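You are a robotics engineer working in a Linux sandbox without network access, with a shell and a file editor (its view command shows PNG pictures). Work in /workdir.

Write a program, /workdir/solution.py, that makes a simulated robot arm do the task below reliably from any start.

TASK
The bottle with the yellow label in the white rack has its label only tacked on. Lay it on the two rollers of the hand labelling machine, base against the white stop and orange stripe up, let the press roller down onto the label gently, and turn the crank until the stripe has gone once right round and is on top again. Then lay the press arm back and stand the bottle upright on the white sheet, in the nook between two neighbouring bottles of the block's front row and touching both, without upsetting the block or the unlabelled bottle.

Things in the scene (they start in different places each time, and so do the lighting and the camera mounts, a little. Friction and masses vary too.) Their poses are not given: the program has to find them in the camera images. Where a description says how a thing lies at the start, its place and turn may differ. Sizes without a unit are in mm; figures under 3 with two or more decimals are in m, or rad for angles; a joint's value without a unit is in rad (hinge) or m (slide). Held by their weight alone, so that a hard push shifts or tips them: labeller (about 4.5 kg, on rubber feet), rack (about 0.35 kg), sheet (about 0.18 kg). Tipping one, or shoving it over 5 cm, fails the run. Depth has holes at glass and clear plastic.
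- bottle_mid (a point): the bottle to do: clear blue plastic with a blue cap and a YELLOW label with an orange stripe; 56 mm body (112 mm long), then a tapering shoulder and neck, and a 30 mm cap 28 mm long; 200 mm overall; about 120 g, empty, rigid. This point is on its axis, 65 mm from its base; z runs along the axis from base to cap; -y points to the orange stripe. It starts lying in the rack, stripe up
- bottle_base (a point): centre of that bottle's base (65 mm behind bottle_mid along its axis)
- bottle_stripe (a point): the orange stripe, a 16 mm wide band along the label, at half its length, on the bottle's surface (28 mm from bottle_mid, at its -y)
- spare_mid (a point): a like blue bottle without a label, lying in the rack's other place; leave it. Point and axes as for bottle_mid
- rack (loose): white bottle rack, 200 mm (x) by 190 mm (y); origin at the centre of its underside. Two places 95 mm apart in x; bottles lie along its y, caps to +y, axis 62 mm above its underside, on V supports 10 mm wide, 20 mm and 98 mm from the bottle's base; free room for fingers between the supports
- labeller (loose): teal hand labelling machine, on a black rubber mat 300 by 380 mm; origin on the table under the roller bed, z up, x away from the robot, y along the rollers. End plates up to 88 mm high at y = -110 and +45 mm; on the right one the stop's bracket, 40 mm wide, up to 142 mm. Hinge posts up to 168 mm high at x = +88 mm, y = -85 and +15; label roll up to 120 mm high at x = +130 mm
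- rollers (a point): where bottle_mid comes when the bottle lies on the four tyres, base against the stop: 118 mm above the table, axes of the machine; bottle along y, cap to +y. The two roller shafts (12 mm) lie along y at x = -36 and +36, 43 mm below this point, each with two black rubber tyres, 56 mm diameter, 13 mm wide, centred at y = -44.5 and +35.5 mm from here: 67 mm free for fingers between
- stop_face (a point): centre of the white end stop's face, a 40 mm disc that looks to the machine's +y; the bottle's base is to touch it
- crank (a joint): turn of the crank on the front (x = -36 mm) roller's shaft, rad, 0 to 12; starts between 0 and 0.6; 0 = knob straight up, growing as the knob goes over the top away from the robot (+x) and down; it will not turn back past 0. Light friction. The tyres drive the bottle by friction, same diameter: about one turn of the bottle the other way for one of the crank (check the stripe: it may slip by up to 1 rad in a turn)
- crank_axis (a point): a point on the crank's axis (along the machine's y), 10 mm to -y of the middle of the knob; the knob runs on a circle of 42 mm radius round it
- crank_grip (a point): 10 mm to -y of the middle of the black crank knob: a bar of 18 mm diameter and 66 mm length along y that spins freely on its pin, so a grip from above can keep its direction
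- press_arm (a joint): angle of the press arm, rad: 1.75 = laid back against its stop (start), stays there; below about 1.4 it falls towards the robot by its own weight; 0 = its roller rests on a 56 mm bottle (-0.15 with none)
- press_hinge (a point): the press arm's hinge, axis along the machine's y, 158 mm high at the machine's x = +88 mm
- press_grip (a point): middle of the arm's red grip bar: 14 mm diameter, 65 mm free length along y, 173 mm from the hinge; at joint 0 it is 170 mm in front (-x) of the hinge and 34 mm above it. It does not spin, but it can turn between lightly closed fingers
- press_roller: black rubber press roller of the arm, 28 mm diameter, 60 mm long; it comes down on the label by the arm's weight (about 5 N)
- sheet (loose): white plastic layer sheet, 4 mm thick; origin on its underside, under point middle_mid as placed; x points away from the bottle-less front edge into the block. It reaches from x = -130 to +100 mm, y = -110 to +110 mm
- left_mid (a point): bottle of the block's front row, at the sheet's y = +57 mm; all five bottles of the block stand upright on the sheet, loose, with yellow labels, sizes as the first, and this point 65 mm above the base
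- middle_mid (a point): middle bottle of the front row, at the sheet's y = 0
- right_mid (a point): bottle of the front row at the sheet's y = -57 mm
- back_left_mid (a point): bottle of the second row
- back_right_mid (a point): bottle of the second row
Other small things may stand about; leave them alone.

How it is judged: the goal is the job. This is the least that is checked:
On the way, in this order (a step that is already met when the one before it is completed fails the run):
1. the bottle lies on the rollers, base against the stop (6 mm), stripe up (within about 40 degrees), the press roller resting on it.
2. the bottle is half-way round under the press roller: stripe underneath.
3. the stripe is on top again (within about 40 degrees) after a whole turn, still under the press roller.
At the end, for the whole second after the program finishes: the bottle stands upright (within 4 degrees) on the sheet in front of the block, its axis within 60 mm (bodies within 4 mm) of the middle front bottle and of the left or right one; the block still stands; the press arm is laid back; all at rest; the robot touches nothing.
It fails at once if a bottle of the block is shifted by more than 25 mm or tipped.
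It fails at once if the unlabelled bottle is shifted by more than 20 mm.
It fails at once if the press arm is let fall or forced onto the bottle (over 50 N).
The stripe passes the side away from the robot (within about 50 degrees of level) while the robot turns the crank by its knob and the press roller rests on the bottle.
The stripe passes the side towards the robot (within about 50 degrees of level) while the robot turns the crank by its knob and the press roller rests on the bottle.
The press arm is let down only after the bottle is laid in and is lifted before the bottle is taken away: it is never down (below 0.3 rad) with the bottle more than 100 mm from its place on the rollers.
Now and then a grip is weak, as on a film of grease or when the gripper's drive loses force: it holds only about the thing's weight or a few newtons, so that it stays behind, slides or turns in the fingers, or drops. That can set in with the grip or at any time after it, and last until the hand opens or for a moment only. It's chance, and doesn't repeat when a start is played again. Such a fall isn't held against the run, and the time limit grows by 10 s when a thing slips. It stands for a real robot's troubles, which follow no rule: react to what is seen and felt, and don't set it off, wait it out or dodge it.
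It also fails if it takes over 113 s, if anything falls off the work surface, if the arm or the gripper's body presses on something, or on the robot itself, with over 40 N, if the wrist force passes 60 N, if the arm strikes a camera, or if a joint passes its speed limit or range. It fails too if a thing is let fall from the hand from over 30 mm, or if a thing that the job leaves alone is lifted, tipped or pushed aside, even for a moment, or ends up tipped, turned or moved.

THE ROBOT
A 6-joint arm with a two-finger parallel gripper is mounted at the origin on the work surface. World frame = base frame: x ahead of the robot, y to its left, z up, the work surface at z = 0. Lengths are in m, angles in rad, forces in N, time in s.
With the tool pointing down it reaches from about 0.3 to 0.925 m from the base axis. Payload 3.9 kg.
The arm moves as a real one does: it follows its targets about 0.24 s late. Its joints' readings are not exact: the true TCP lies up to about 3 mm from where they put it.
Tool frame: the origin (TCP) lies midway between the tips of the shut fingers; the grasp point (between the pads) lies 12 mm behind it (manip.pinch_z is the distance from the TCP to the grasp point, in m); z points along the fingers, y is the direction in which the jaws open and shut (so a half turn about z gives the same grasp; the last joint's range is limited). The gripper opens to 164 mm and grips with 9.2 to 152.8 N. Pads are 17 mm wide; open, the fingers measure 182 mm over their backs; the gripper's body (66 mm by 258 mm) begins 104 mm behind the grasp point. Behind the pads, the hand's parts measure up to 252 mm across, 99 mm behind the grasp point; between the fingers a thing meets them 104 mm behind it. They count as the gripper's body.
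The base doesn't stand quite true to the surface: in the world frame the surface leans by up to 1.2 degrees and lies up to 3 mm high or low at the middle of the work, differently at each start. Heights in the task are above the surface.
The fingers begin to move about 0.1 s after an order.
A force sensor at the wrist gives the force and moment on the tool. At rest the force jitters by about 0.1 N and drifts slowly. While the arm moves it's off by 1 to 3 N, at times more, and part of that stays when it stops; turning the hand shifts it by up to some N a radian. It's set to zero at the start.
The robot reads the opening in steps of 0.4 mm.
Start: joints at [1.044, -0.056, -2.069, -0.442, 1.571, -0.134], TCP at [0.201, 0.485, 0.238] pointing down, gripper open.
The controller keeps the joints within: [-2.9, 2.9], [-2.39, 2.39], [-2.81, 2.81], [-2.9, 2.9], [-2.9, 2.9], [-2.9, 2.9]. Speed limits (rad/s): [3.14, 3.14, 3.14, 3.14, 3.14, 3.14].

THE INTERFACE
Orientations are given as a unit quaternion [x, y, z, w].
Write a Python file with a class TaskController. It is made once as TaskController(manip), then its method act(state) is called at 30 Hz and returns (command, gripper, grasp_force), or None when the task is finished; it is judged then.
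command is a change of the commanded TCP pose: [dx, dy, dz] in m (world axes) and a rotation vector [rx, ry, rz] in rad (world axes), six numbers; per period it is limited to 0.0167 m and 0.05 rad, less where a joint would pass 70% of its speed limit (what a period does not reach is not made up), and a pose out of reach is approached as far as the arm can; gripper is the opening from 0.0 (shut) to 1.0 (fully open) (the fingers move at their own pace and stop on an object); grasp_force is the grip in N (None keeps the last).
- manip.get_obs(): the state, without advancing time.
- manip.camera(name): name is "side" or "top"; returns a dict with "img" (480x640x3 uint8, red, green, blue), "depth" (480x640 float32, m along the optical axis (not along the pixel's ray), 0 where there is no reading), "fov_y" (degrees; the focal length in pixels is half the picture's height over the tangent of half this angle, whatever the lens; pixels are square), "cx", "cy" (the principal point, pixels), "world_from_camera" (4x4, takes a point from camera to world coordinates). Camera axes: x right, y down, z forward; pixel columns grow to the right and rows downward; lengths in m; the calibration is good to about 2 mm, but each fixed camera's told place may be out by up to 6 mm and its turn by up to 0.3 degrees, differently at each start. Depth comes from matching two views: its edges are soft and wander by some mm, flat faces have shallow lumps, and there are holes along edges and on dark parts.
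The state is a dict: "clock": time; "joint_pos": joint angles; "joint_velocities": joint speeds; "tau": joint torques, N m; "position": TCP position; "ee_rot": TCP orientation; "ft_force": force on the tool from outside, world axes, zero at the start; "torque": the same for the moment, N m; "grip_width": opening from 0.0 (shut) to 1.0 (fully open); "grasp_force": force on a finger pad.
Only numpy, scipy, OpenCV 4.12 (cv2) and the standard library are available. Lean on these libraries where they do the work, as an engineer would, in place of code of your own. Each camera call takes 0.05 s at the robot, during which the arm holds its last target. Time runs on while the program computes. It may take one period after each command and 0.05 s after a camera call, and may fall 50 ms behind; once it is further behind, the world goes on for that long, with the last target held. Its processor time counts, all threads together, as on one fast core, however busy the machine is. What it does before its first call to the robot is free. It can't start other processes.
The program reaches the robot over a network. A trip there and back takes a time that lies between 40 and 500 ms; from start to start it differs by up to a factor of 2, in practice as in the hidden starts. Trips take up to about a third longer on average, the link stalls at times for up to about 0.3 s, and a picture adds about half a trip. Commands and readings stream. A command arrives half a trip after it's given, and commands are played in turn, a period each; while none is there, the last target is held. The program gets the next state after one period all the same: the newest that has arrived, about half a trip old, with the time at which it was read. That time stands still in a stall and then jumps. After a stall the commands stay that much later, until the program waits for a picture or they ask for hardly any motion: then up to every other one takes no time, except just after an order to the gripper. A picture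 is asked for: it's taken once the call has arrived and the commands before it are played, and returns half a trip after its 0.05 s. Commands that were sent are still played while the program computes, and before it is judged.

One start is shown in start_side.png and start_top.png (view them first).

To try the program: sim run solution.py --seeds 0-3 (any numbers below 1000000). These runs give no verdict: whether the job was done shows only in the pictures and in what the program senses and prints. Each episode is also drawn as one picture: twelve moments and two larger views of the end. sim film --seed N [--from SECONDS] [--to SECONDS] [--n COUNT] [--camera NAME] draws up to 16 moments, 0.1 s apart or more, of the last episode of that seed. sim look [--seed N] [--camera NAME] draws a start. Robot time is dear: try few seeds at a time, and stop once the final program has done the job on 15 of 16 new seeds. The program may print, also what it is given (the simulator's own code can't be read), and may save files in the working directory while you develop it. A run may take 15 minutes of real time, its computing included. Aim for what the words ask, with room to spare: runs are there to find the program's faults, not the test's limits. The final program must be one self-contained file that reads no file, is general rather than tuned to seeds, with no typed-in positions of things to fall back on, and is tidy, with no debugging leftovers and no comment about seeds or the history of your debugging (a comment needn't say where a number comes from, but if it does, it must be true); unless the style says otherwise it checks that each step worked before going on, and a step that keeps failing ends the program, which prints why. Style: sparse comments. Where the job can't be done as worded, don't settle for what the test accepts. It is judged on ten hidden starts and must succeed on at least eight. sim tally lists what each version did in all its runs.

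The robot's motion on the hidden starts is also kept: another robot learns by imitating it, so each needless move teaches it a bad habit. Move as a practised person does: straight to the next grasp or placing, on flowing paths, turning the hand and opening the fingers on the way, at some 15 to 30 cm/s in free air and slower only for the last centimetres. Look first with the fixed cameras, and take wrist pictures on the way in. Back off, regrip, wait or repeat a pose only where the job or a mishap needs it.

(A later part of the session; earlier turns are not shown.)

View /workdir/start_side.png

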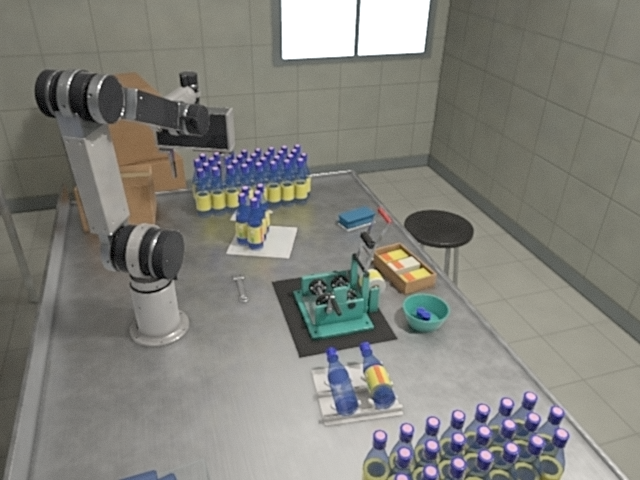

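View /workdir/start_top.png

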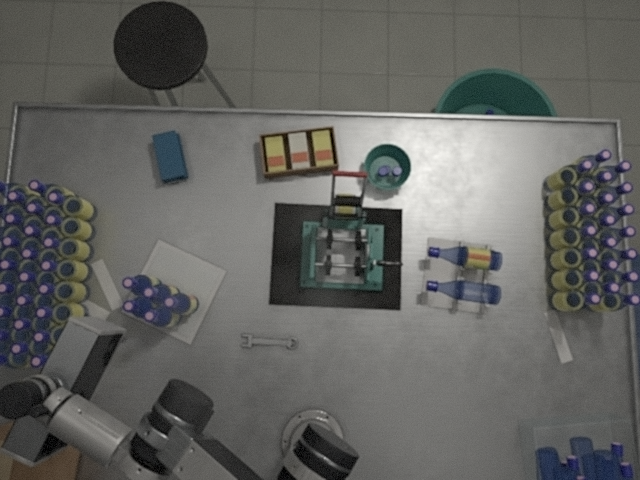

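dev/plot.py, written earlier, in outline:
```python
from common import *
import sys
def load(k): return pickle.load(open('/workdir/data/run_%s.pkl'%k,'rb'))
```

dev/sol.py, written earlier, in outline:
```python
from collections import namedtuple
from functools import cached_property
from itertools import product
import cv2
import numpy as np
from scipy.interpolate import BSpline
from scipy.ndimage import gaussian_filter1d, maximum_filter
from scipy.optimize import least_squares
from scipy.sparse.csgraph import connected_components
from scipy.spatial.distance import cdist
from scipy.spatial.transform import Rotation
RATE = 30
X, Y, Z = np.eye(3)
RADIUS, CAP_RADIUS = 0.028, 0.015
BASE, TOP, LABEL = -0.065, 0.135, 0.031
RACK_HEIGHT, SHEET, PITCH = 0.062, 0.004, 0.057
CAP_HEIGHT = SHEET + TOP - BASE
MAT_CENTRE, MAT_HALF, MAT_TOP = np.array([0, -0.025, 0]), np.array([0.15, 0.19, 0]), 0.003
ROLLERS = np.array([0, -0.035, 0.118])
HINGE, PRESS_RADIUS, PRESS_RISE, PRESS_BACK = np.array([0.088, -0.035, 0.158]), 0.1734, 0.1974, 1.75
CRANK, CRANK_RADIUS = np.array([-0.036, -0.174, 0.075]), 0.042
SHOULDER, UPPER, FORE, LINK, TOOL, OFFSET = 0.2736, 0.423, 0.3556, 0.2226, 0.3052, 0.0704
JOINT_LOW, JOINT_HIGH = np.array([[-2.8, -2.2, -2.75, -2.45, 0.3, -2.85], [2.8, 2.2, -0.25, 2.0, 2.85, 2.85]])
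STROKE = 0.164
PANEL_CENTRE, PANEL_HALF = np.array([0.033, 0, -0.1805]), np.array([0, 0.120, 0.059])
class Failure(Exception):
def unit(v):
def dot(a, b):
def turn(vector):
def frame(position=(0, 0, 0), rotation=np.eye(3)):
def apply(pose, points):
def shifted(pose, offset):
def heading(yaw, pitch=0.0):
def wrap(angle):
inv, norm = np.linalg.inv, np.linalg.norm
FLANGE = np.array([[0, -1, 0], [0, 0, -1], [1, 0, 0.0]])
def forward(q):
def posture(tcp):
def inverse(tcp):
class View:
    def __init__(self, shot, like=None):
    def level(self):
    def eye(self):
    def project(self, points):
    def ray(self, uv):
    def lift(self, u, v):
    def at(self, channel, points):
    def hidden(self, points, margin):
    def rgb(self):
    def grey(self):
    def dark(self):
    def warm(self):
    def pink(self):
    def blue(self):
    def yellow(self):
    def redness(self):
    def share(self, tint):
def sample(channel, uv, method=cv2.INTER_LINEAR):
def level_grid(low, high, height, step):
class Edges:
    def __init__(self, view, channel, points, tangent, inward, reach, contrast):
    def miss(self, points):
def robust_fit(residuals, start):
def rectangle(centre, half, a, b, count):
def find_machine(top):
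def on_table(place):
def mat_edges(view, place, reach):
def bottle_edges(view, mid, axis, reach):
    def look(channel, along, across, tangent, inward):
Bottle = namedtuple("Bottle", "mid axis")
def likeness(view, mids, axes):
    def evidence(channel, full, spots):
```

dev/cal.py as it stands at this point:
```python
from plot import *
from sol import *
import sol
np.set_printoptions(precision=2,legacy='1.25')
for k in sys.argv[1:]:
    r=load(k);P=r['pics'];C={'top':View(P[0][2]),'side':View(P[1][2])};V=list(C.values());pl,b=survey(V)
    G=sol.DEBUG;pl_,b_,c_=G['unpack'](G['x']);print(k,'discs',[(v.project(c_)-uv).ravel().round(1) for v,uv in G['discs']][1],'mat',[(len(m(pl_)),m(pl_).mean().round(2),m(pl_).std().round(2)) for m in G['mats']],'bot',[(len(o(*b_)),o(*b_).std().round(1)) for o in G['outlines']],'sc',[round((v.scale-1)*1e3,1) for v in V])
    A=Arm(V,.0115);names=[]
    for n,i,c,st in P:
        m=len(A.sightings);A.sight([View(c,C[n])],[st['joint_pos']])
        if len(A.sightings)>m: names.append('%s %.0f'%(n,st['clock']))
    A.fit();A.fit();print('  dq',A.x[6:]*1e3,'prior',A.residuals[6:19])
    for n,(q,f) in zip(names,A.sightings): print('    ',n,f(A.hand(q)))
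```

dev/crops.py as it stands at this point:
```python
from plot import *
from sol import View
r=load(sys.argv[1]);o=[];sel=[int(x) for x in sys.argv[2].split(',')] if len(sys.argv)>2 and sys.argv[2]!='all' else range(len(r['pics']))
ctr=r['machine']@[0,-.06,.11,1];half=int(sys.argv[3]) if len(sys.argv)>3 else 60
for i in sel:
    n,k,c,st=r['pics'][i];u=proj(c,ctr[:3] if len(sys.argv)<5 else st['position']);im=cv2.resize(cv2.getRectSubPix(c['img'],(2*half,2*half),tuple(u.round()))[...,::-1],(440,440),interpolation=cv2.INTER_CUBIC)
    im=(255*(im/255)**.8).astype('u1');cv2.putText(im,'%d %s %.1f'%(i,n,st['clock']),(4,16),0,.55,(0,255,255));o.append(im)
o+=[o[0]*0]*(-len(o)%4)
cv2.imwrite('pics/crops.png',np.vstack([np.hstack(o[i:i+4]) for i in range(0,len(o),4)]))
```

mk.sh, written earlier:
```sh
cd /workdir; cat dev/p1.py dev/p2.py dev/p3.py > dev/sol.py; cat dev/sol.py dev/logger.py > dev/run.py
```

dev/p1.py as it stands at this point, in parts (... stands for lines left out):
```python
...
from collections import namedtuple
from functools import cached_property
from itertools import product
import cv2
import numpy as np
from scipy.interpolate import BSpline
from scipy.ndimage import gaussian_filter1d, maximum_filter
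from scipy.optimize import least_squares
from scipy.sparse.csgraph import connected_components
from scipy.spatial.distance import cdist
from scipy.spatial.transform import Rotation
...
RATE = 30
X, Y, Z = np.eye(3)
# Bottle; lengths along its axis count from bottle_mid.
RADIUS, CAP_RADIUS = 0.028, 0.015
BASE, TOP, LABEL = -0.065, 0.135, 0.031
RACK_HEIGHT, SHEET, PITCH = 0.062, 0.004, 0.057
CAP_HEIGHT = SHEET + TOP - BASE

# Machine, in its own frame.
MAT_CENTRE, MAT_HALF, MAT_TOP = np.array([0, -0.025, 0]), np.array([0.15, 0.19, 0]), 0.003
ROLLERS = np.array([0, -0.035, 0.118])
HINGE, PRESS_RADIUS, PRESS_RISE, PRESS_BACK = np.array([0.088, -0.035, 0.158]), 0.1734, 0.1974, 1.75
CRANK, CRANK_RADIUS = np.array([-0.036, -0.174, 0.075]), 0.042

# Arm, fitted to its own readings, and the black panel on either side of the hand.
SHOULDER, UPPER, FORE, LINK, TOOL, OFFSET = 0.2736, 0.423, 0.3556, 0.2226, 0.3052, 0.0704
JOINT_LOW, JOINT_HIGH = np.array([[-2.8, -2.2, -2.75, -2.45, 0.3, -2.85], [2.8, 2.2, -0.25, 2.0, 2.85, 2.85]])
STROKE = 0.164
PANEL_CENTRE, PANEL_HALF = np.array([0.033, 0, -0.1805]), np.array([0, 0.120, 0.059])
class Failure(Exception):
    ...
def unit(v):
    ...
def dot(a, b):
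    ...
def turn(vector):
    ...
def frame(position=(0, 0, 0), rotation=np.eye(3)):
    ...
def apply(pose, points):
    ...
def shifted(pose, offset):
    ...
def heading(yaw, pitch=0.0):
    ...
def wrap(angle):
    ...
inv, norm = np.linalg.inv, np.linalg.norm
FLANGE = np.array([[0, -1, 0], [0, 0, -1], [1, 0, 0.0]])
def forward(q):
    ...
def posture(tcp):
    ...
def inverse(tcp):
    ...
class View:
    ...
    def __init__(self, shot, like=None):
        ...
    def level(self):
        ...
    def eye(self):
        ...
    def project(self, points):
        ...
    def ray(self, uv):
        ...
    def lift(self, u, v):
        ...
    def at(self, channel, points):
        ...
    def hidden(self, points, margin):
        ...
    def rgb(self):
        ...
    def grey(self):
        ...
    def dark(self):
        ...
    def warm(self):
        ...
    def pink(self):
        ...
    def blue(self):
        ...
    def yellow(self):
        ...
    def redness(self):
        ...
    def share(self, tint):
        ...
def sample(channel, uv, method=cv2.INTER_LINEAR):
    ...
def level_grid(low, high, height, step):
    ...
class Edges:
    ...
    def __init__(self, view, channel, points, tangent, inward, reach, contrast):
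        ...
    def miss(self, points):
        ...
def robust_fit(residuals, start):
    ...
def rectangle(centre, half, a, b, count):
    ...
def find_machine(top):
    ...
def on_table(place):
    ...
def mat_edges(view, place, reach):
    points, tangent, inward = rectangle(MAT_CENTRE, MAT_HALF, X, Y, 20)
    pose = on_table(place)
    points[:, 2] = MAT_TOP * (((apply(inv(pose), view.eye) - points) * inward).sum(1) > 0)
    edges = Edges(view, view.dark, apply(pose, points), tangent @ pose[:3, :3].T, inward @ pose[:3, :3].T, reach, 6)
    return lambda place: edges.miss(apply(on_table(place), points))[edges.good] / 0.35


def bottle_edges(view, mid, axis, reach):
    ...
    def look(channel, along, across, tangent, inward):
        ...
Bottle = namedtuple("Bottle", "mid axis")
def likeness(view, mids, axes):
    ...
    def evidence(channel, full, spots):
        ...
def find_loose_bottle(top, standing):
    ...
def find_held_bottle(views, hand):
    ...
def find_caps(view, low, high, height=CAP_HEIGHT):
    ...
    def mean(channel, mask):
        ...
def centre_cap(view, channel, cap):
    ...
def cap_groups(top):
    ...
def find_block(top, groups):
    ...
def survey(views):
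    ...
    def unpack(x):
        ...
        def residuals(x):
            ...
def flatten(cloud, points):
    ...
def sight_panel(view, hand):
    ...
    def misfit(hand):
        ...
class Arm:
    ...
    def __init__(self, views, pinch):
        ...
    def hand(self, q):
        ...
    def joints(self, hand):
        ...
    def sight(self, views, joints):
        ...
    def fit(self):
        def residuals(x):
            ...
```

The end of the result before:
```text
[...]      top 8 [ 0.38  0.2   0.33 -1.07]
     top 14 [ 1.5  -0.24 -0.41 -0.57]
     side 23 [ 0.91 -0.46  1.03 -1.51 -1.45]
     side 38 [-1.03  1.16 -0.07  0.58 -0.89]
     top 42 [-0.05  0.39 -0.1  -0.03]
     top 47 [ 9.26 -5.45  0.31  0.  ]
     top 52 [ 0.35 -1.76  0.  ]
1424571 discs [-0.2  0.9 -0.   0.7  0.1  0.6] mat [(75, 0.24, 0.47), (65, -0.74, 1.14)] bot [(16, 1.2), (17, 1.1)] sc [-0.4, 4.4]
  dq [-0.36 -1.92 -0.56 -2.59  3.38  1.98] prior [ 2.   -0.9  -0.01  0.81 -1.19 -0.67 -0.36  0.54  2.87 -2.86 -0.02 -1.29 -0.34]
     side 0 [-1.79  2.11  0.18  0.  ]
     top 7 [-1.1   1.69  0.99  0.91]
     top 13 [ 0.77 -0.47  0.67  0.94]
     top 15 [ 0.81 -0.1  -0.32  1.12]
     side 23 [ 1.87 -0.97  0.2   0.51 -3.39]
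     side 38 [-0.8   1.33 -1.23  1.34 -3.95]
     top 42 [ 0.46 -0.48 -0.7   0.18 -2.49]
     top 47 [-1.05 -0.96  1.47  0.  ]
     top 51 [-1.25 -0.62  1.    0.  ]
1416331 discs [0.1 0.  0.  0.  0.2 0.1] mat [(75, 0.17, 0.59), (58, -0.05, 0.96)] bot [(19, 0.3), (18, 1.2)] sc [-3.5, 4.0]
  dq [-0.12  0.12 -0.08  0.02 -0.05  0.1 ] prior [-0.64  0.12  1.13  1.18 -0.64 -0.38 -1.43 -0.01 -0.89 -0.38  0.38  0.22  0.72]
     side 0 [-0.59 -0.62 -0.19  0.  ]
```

```bash
cd /workdir; cat > dev/t10.py <<'E'
from plot import *
from sol import *
o=[]
for k in sys.argv[1:]:
    r=load(k);P=r['pics'];C={'top':View(P[0][2]),'side':View(P[1][2])};V=list(C.values());pl,b=survey(V);M=on_table(pl)
    for n,i,c,st in P:
        if n=='top':
            v=View(c,C[n]);f=mat_edges(v,pl,2);x=robust_fit(lambda x:np.r_[f(x),(x-pl)/.01],pl);print(k,round(st['clock']),((x-pl)*1e3).round(1),len(f(x)))
    row=[]
    for idx,z in((0,.118),(3,.118),(1,0)):
        n,i,c,st=P[idx];v=View(c,C[n]);g=apply(M,level_grid((-.18,-.23),(.18,.2),z,.0007)[::-1,::-1])
        if z: g=apply(M,level_grid((-.09,-.13),(.09,.085),z,.00035)[::-1,::-1])
        im=np.dstack([sample(ch,v.project(g),cv2.INTER_CUBIC) for ch in v.rgb[::-1]]).clip(0,255).astype('u1')[:510,:610].copy()
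        if z:
            for y in(-.1,-.066,-.004,.072):cv2.line(im,(int((.085-y)/.00035),0),(int((.085-y)/.00035),600),(0,0,255))
            for x in(-.028,0,.028):cv2.line(im,(0,int((.09-x)/.00035)),(700,int((.09-x)/.00035)),(0,0,255))
        else: cv2.rectangle(im,(int(.035/.0007),int(.03/.0007)),(int(.415/.0007),int(.33/.0007)),(0,0,255))
        row.append(im)
    o.append(np.hstack(row))
cv2.imwrite('pics/o.png',np.vstack(o))
E
OPENBLAS_NUM_THREADS=1 python3 dev/t10.py 1396532 1396493 1424571
```

View /workdir/pics/o.png

```text
1396532 0 [-0.1  0.  -0. ] 75
1396532 8 [-0.1  0.1  0.8] 75
1396532 14 [-0.1 -0.2  1.2] 51
1396532 31 [ 0.1 -0.2  0.8] 45
1396532 43 [ 0.3  0.  -2.2] 42
1396532 48 [-0.1 -0.1 -0.6] 53
1396532 53 [-0.2 -0.1 -0.1] 52
1396493 0 [-0.2 -0.1  0.7] 78
1396493 8 [-0.2 -0.1  0.8] 76
1396493 14 [-0.3  0.3 -1.7] 52
1396493 31 [0.3 0.6 1.7] 48
1396493 42 [-0.4 -0.5  0.8] 45
1396493 47 [-0.1 -0.7  0.2] 50
1396493 52 [-0.1 -0.9 -0.3] 46
1424571 0 [ 0.  -0.1 -1. ] 75
1424571 7 [ 0.  -0.1 -0.2] 75
1424571 13 [-0.   0.4 -1.4] 51
1424571 15 [-0.1  0.2 -1.6] 50
1424571 31 [-0.1  0.3 -2.1] 48
1424571 42 [-0.4 -0.3  1. ] 45
1424571 47 [-0.  -0.2 -0.9] 49
1424571 51 [-0.  -0.5  0. ] 51
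```

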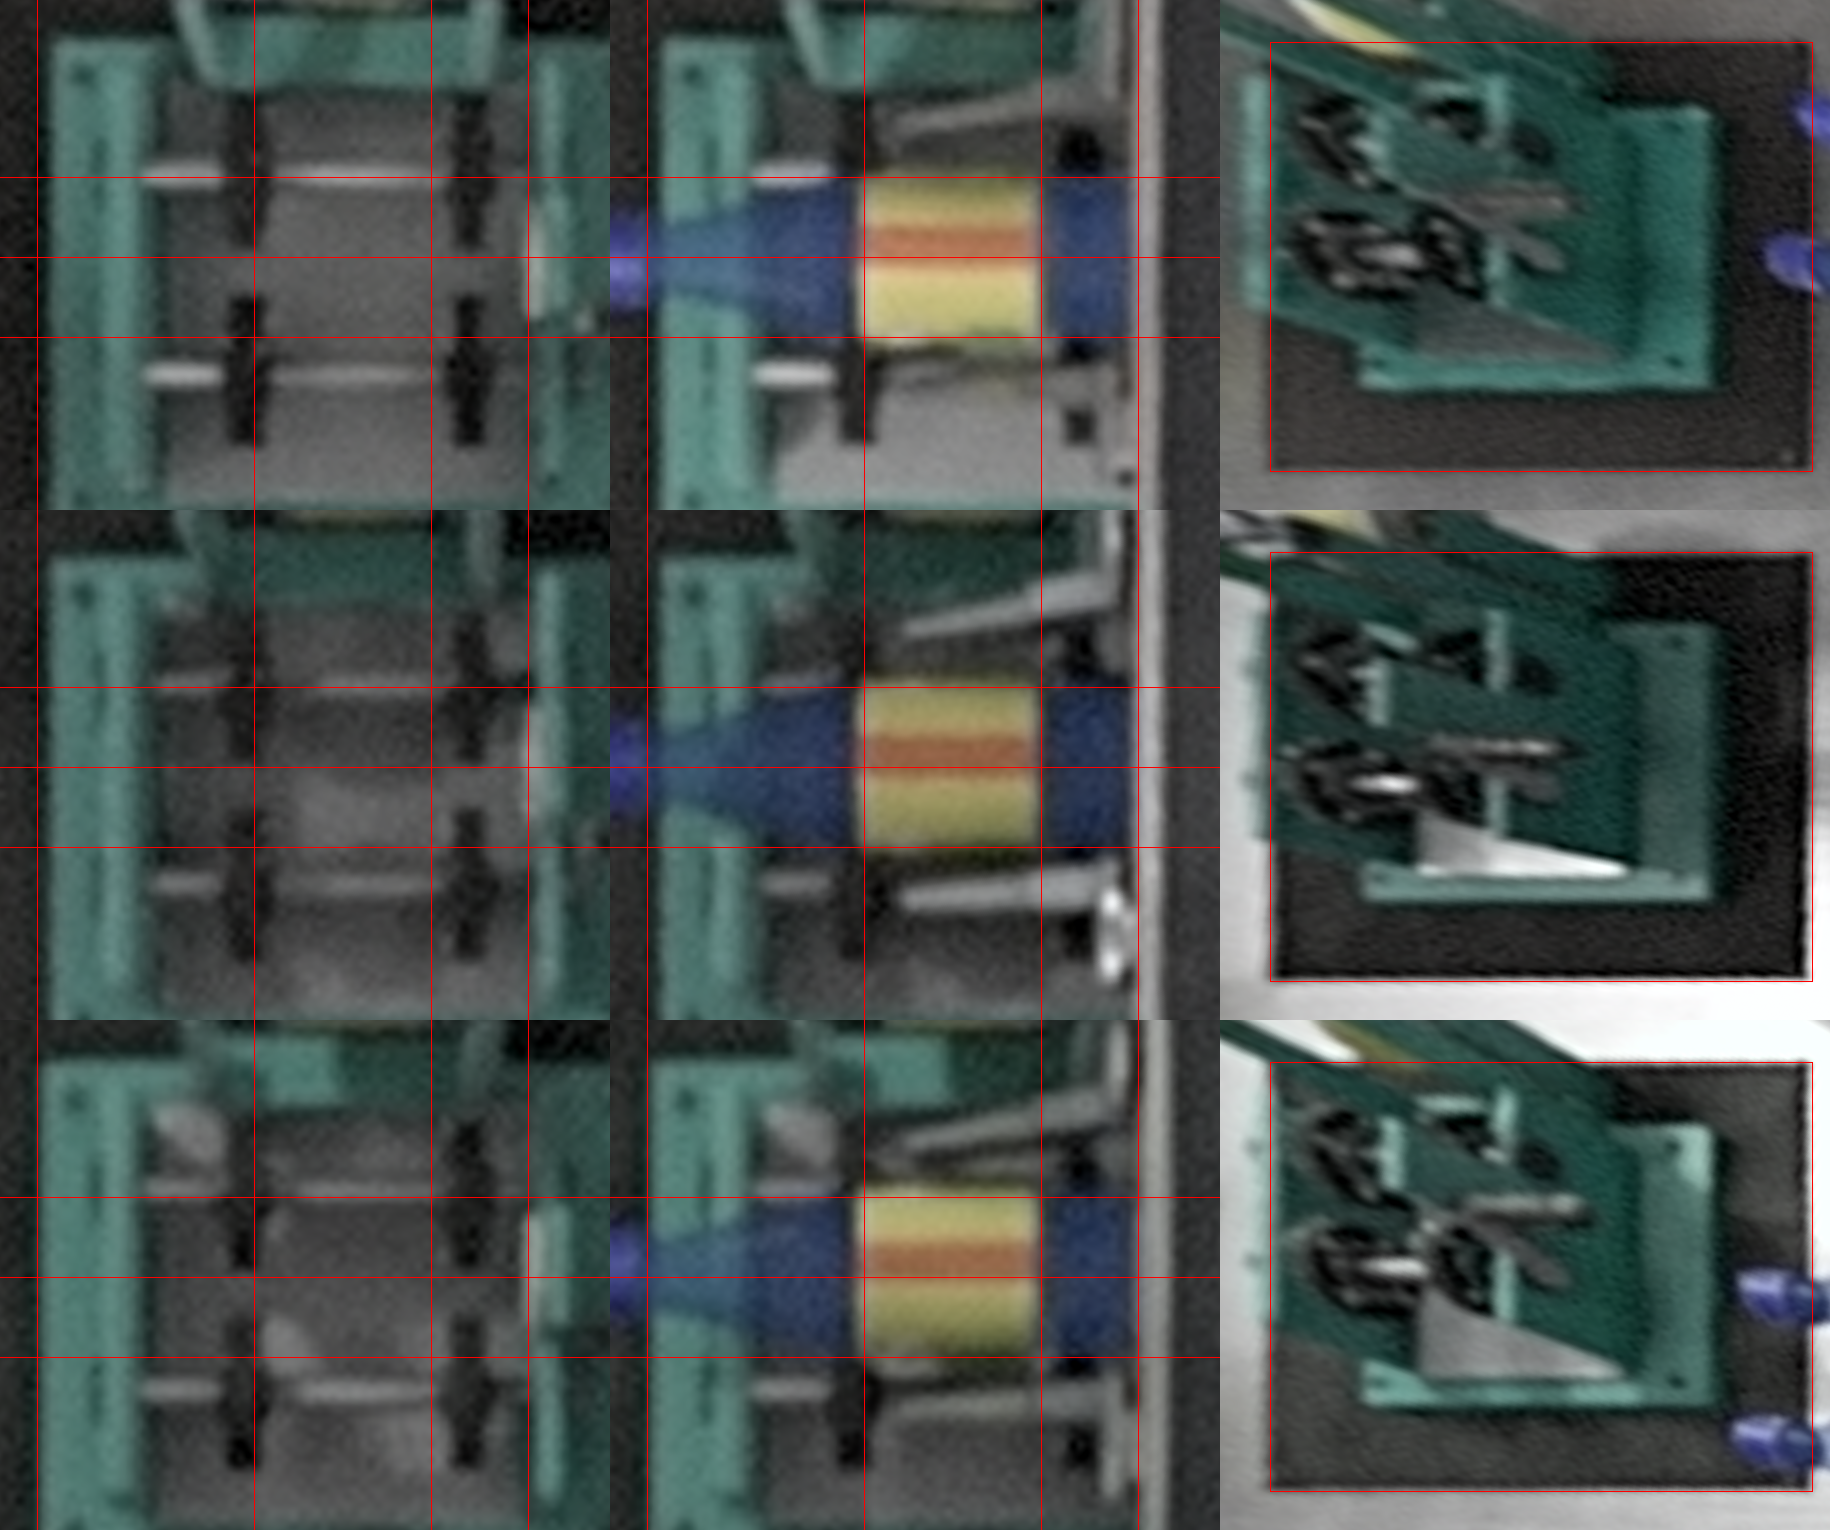

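```bash
cd /workdir; cat > dev/t11.py <<'E'
from plot import *
from sol import *
np.set_printoptions(precision=1,legacy='1.25')
for j,d in enumerate(caps()):
    V=[View(d['top0']),View(d['side0'])];pl,b=survey(V);M=on_table(pl);v=V[0]
    def cen(ch,c,h,f=lambda w:np.clip(w-(w.max()+np.median(w))/2,0,None)):
        g=level_grid(c[:2]-h,c[:2]+h+1e-6,c[2],.0005);w=f(v.at(ch,apply(M,g)));return (np.average(g,(0,1),w)-c)[:2]*1e3
    bar=cen(v.pink,press_bar(1.75),np.array([.014,.05]),lambda w:np.clip(w/w.max()-.4,0,.3))
    # tyre ends and sides
    res=[]
    for x,s in((-.064,1),(-.008,-1),(.008,1)):
        for y in(-.0795,.0005):
            P=np.array([[x,y+k,.075] for k in(-.003,0,.003)]);e=Edges(v,-v.grey,apply(M,P),M[:3,1],s*M[:3,0],2,0);res.append(e.offset.mean()*s*2.7)
    ys=[]
    for y in(-.0795,.0005):
        for s in(1,-1):
            P=np.array([[x,y-s*.0065,.09] for x in(-.056,-.052,-.02,-.016,.016,.02)]);e=Edges(v,-v.grey,apply(M,P),M[:3,0],s*M[:3,1],2,0);ys.append(np.median(e.offset)*s*2.7)
    pe=[]
    pts,t,inw=rectangle(np.array([.002,-.04,.018]),np.array([.097,.117,0]),X,Y,20);e=Edges(v,-v.dark,apply(M,pts),t@M[:3,:3].T,inw@M[:3,:3].T,2,0)
    print(j,'bar',bar,'tyre x',np.array(res),'y',np.array(ys),'plate',np.median(e.offset.reshape(4,-1),1)*2.8*[-1,1,-1,1],'eye',apply(inv(M),v.eye)*1e3)
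E
OPENBLAS_NUM_THREADS=1 python3 dev/t11.py
```

```text
0 bar [-1.   2.5] tyre x [ 0.6  0.9 -0.7 -0.8  0.2  0. ] y [ 2.  -1.2 -0.2 -0.7] plate [-0.9 -0.7  0.5  0.2] eye [-156.3  -74.6 1395.9]
1 bar [-0.2  2.8] tyre x [ 1.8  1.8 -0.8 -0.7  1.4  1.7] y [ 0.7 -1.7 -0.2 -1.2] plate [ 1.6 -0.3  0.3  0.3] eye [-164.1  -46.9 1406.3]
2 bar [6.1 8. ] tyre x [ 0.9  0.7 -0.6  0.2  1.2  0.5] y [ 0.5 -0.3  0.2 -1. ] plate [-3.1  0.   1.   0.2] eye [-187.5  -39.  1426.5]
3 bar [ 4.3 10.4] tyre x [ 0.2  0.1 -0.1 -0.7  0.1  0.1] y [ 1.4 -1.4  0.3  0.2] plate [-3.  -0.3  1.   0.3] eye [-201.8  -77.7 1392.5]
4 bar [1.6 5.3] tyre x [ 2.   1.1 -0.6 -0.1  3.8  0.9] y [ 2.4 -1.4 -0.7 -0.5] plate [ 0.3 -0.7 -0.  -0.3] eye [-166.2 -119.5 1422.2]
5 bar [0.  1.5] tyre x [ 1.1  0.8 -1.   0.8  0.2  0.2] y [ 2.  -1.2 -0.5  0.3] plate [-3.  -0.3  0.7  0.5] eye [-169.7  -70.5 1426.7]
6 bar [4.3 0.8] tyre x [ 1.5  1.9 -0.3 -0.2  1.7  1.6] y [ 1.7 -0.8 -2.  -0.8] plate [0.3 0.3 0.2 0. ] eye [-210.8 -124.2 1404.2]
7 bar [-0.9  0.8] tyre x [ 1.7  1.1 -1.5 -0.6  0.5  1.4] y [ 1.2 -0.2 -1.7 -0.7] plate [-0.5 -0.7 -0.   0. ] eye [-140.8 -104.7 1389.4]
8 bar [-0.4 -0.2] tyre x [ 1.7  1.6  0.2 -0.6  0.6  1. ] y [ 1.5 -0.8  0.8 -0.8] plate [ 3.5 -0.5 -0.2 -0.7] eye [-149.1  -62.2 1424.8]
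9 bar [4.6 3.2] tyre x [ 1.   1.1 -0.5  0.5  0.7  0.8] y [ 1.2 -1.4  0.5 -0.5] plate [-1.  -0.3  0.9  0. ] eye [-201.6  -37.4 1410. ]
10 bar [-0.3  2.8] tyre x [ 1.5  0.5 -0.8 -0.9  0.9  0.8] y [ 1.7 -0.7  0.5 -1.2] plate [ 0.7 -0.9 -0.  -0.3] eye [-161.6  -57.9 1428.9]
11 bar [0.7 5.5] tyre x [1.1 0.5 0.1 0.2 0.  1. ] y [-0.2 -0.3 -0.2 -0.7] plate [-3.3 -0.3  0.2  0. ] eye [-192.9  -48.4 1412.2]
12 bar [3.9 6.4] tyre x [ 1.1  0.9 -1.4 -0.8  0.6  0.2] y [ 0.8 -1.2 -0.2 -1.2] plate [-5.2 -0.3  0.7  0.3] eye [-174.1  -76.1 1419.7]
13 bar [2.3 0.1] tyre x [ 0.9  1.2 -0.3 -0.6  1.5  1.5] y [ 2.9 -1.7  1.4 -0.3] plate [-0.5  0.3 -0.7 -1.2] eye [-155.4  -80.  1401.5]
```

```bash
cd /workdir; cat > dev/t12.py <<'E'
from plot import *
from sol import *
np.set_printoptions(precision=2,legacy='1.25')
rows=[]
for j,d in enumerate(caps()):
  for t in'01':
    V=[View(d['top'+t]),View(d['side'+t])];pl,b=survey(V);M=on_table(pl)
    for c,v in enumerate(V):
        points, tangent, inward = rectangle(MAT_CENTRE, MAT_HALF, X, Y, 20)
        points[:, 2] = MAT_TOP * (((apply(inv(M), v.eye) - points) * inward).sum(1) > 0)
        e=Edges(v,v.dark,apply(M,points),tangent@M[:3,:3].T,inward@M[:3,:3].T,2,6)
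        out=sample(v.grey,e.uv-3*e.normal)
        rows+=[(c,i//20,out[i],e.offset[i]) for i in range(80) if e.good[i]]
R_=np.array(rows)
for c in(0,1):
    m=R_[:,0]==c
    print(c,'by side',[round(np.median(R_[m&(R_[:,1]==k),3]),2) for k in range(4)])
    print(c,'by bright',[(lo,int((m&(R_[:,2]>lo)&(R_[:,2]<hi)).sum()),round(np.mean(R_[m&(R_[:,2]>lo)&(R_[:,2]<hi),3]),2)) for lo,hi in((0,80),(80,110),(110,140),(140,170),(170,200),(200,225),(225,243),(243,300))])
E
OPENBLAS_NUM_THREADS=1 python3 dev/t12.py 2>&1 | grep -v -i -E "warn|ret"
```

```text
0 by side [0.0, 0.0, 0.0, 0.0]
0 by bright [(0, 33, 0.2), (80, 479, -0.06), (110, 1193, -0.02), (140, 356, -0.01), (170, 44, 0.03), (200, 0, nan), (225, 0, nan), (243, 0, nan)]
1 by side [0.12, 0.0, 0.25, 0.12]
1 by bright [(0, 102, 0.16), (80, 551, -0.01), (110, 510, 0.12), (140, 250, 0.1), (170, 99, 0.17), (200, 55, 0.22), (225, 14, 0.22), (243, 66, 0.32)]
```

```bash
cd /workdir; python3 - <<'E'
s=open('dev/p1.py').read()
s=s.replace("    return lambda place: edges.miss(apply(on_table(place), points))[edges.good] / 0.35","""    glare = np.clip((sample(view.grey, edges.uv - 3 * edges.normal) - 110) / 140, 0, 1)  # bleeds into the mat
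    return lambda place: ((edges.miss(apply(on_table(place), points)) + 0.45 * glare) / (0.35 + 0.35 * glare))[edges.good]""")
s=s.replace("np.array([0.15, 0.19, 0]), 0.003","np.array([0.15, 0.19, 0]), 0.002")
open('dev/p1.py','w').write(s)
E
sh dev/mk.sh; OPENBLAS_NUM_THREADS=1 python3 dev/t12.py 2>&1 | grep -v -i -E "warn|ret";OPENBLAS_NUM_THREADS=1 python3 dev/cal.py 1396532 1396493 1424571;OPENBLAS_NUM_THREADS=1 python3 - <<'E'
import sys;sys.path.insert(0,'dev')
from plot import *
from sol import *
import sol
np.set_printoptions(precision=1,legacy='1.25')
for d in caps():
    V=[View(d['top0']),View(d['side0'])];survey(V);G=sol.DEBUG;pl_,b_,c_=G['unpack'](G['x']);print([(v.project(c_)-uv).ravel().round(1) for v,uv in G['discs']][1],[round((v.scale-1)*1e3,1) for v in V],[round(m(pl_).mean(),2) for m in G['mats']])
E
python3 dev/crops.py 1396493 8,9,10 80 hand
```

View /workdir/pics/crops.png

```text
0 by side [0.0, 0.0, 0.12, 0.0]
0 by bright [(0, 33, 0.2), (80, 484, -0.04), (110, 1187, 0.03), (140, 356, 0.1), (170, 45, 0.19), (200, 0, nan), (225, 0, nan), (243, 0, nan)]
1 by side [0.0, 0.12, 0.12, 0.12]
1 by bright [(0, 105, 0.1), (80, 541, -0.04), (110, 517, 0.1), (140, 246, 0.17), (170, 98, 0.27), (200, 53, 0.35), (225, 15, 0.53), (243, 66, 0.59)]
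1396532 discs [-0.   0.   0.   0.1  0.1 -0.1] mat [(75, -0.01, 0.42), (57, 0.04, 1.02)] bot [(21, 0.4), (16, 0.5)] sc [0.8, -1.1]
  dq [-1.05 -0.27 -1.34  0.61  0.36  0.29] prior [ 0.64 -0.69  1.19  0.19  0.68  0.58  0.16 -0.96 -0.69  1.1  -0.97  0.34 -0.51]
     side 1 [-0.13 -1.63 -0.32  0.  ]
     top 8 [-1.47 -0.31  2.02  0.93 -0.72]
     top 14 [ 0.06 -2.39 -0.13  4.68 -1.08]
     side 23 [-0.98 -0.67  0.49 -0.24 -2.7 ]
     side 39 [-0.29 -0.1  -1.01]
     top 43 [ 0.07 -1.68 -0.01  1.51  0.79]
     top 48 [-0.57 -0.96  0.  ]
     top 53 [-0.57 -0.33  0.  ]
1396493 discs [-0.  -0.1 -0.1  0.   0.  -0.1] mat [(78, 0.06, 1.1), (60, -0.09, 0.68)] bot [(19, 1.0), (18, 0.4)] sc [-2.3, -0.6]
  dq [-2.17 -3.18 -2.66  0.15  0.4  -0.63] prior [ 0.12  0.41  0.71  0.99 -0.01 -0.2  -0.34 -0.45  0.89  0.34  0.04 -2.82 -0.62]
     side 0 [ 0.12 -0.06 -0.25 -1.12  0.  ]
     top 8 [ 0.21 -0.    0.59 -1.11]
     top 14 [ 1.32  0.03 -1.33 -0.59]
     side 23 [-0.48 -0.9   0.31 -0.1  -1.71]
     side 38 [-0.45 -0.32  0.36  0.43 -1.6 ]
     top 42 [-0.29  0.4  -0.44  0.67]
     top 47 [ 8.86 -5.09  0.13  0.  ]
1424571 discs [-0.2  0.4 -0.   0.2  0.1  0. ] mat [(75, 0.13, 0.38), (67, -0.26, 1.29)] bot [(17, 1.2), (15, 1.3)] sc [-2.9, -2.6]
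  dq [-1.4  -5.1  -2.5  -0.67  3.22  1.26] prior [ 0.82 -0.54  1.03  0.89 -2.33 -0.41 -0.31 -0.19  1.37 -0.93 -1.12 -1.14 -0.64]
     side 0 [-0.64 -0.12  0.19  0.  ]
     top 7 [-1.47  1.34  1.29  0.05]
     top 13 [ 0.69 -0.2  -0.33 -0.05]
     top 15 [ 0.72  0.15 -1.18  0.09]
     side 23 [ 0.36 -0.87 -0.63  0.64 -2.64]
     side 38 [ 0.03 -1.25  0.19 -0.14 -3.5 ]
     top 42 [ 0.43 -0.59 -0.67  0.2  -0.47]
     top 47 [-0.99 -1.22  1.47  0.  ]
     top 51 [-1.23 -0.28  0.54  0.  ]
[-0.   0.   0.   0.1  0.1 -0.1] [0.8, -1.1] [-0.01, 0.04]
[ 0.1 -0.1 -0.  -0.1  0.2 -0. ] [-4.6, 2.3] [0.16, 0.05]
[-0.2  0.4 -0.   0.2  0.1  0. ] [-2.9, -2.6] [0.13, -0.26]
[-0.  -0.1 -0.1  0.   0.  -0.1] [-2.3, -0.6] [0.06, -0.09]
[-0.   0.1  0.2 -0.  -0.   0. ] [3.3, -7.5] [0.04, 0.08]
[ 0.1  0.   0.2 -0.   0.2  0.1] [2.5, -0.1] [-0.02, 0.05]
[-0.2  0.1 -0.1  0.1  0.  -0. ] [0.4, -1.4] [-0.13, 0.06]
[-0.1 -0.1 -0.2 -0.  -0.1  0. ] [-3.1, -4.8] [0.02, 0.18]
[-0.   0.2  0.  -0.1  0.1 -0. ] [2.2, 0.6] [0.11, -0.3]
[ 0.   0.1  0.1  0.3 -0.1  0.1] [-1.9, -2.3] [0.1, -0.55]
[-0.1 -0.1  0.  -0.1  0.1 -0. ] [-4.7, 1.3] [0.07, -0.0]
[-0.  -0.1 -0.1 -0.  -0.1 -0.1] [2.4, -2.7] [-0.13, 0.51]
[-0.1  0.  -0.1  0.   0.  -0.1] [1.8, 4.5] [0.05, 0.02]
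[ 0.  -0.   1.   0.6 -0.  -0.1] [2.0, -4.3] [0.15, -0.11]
```

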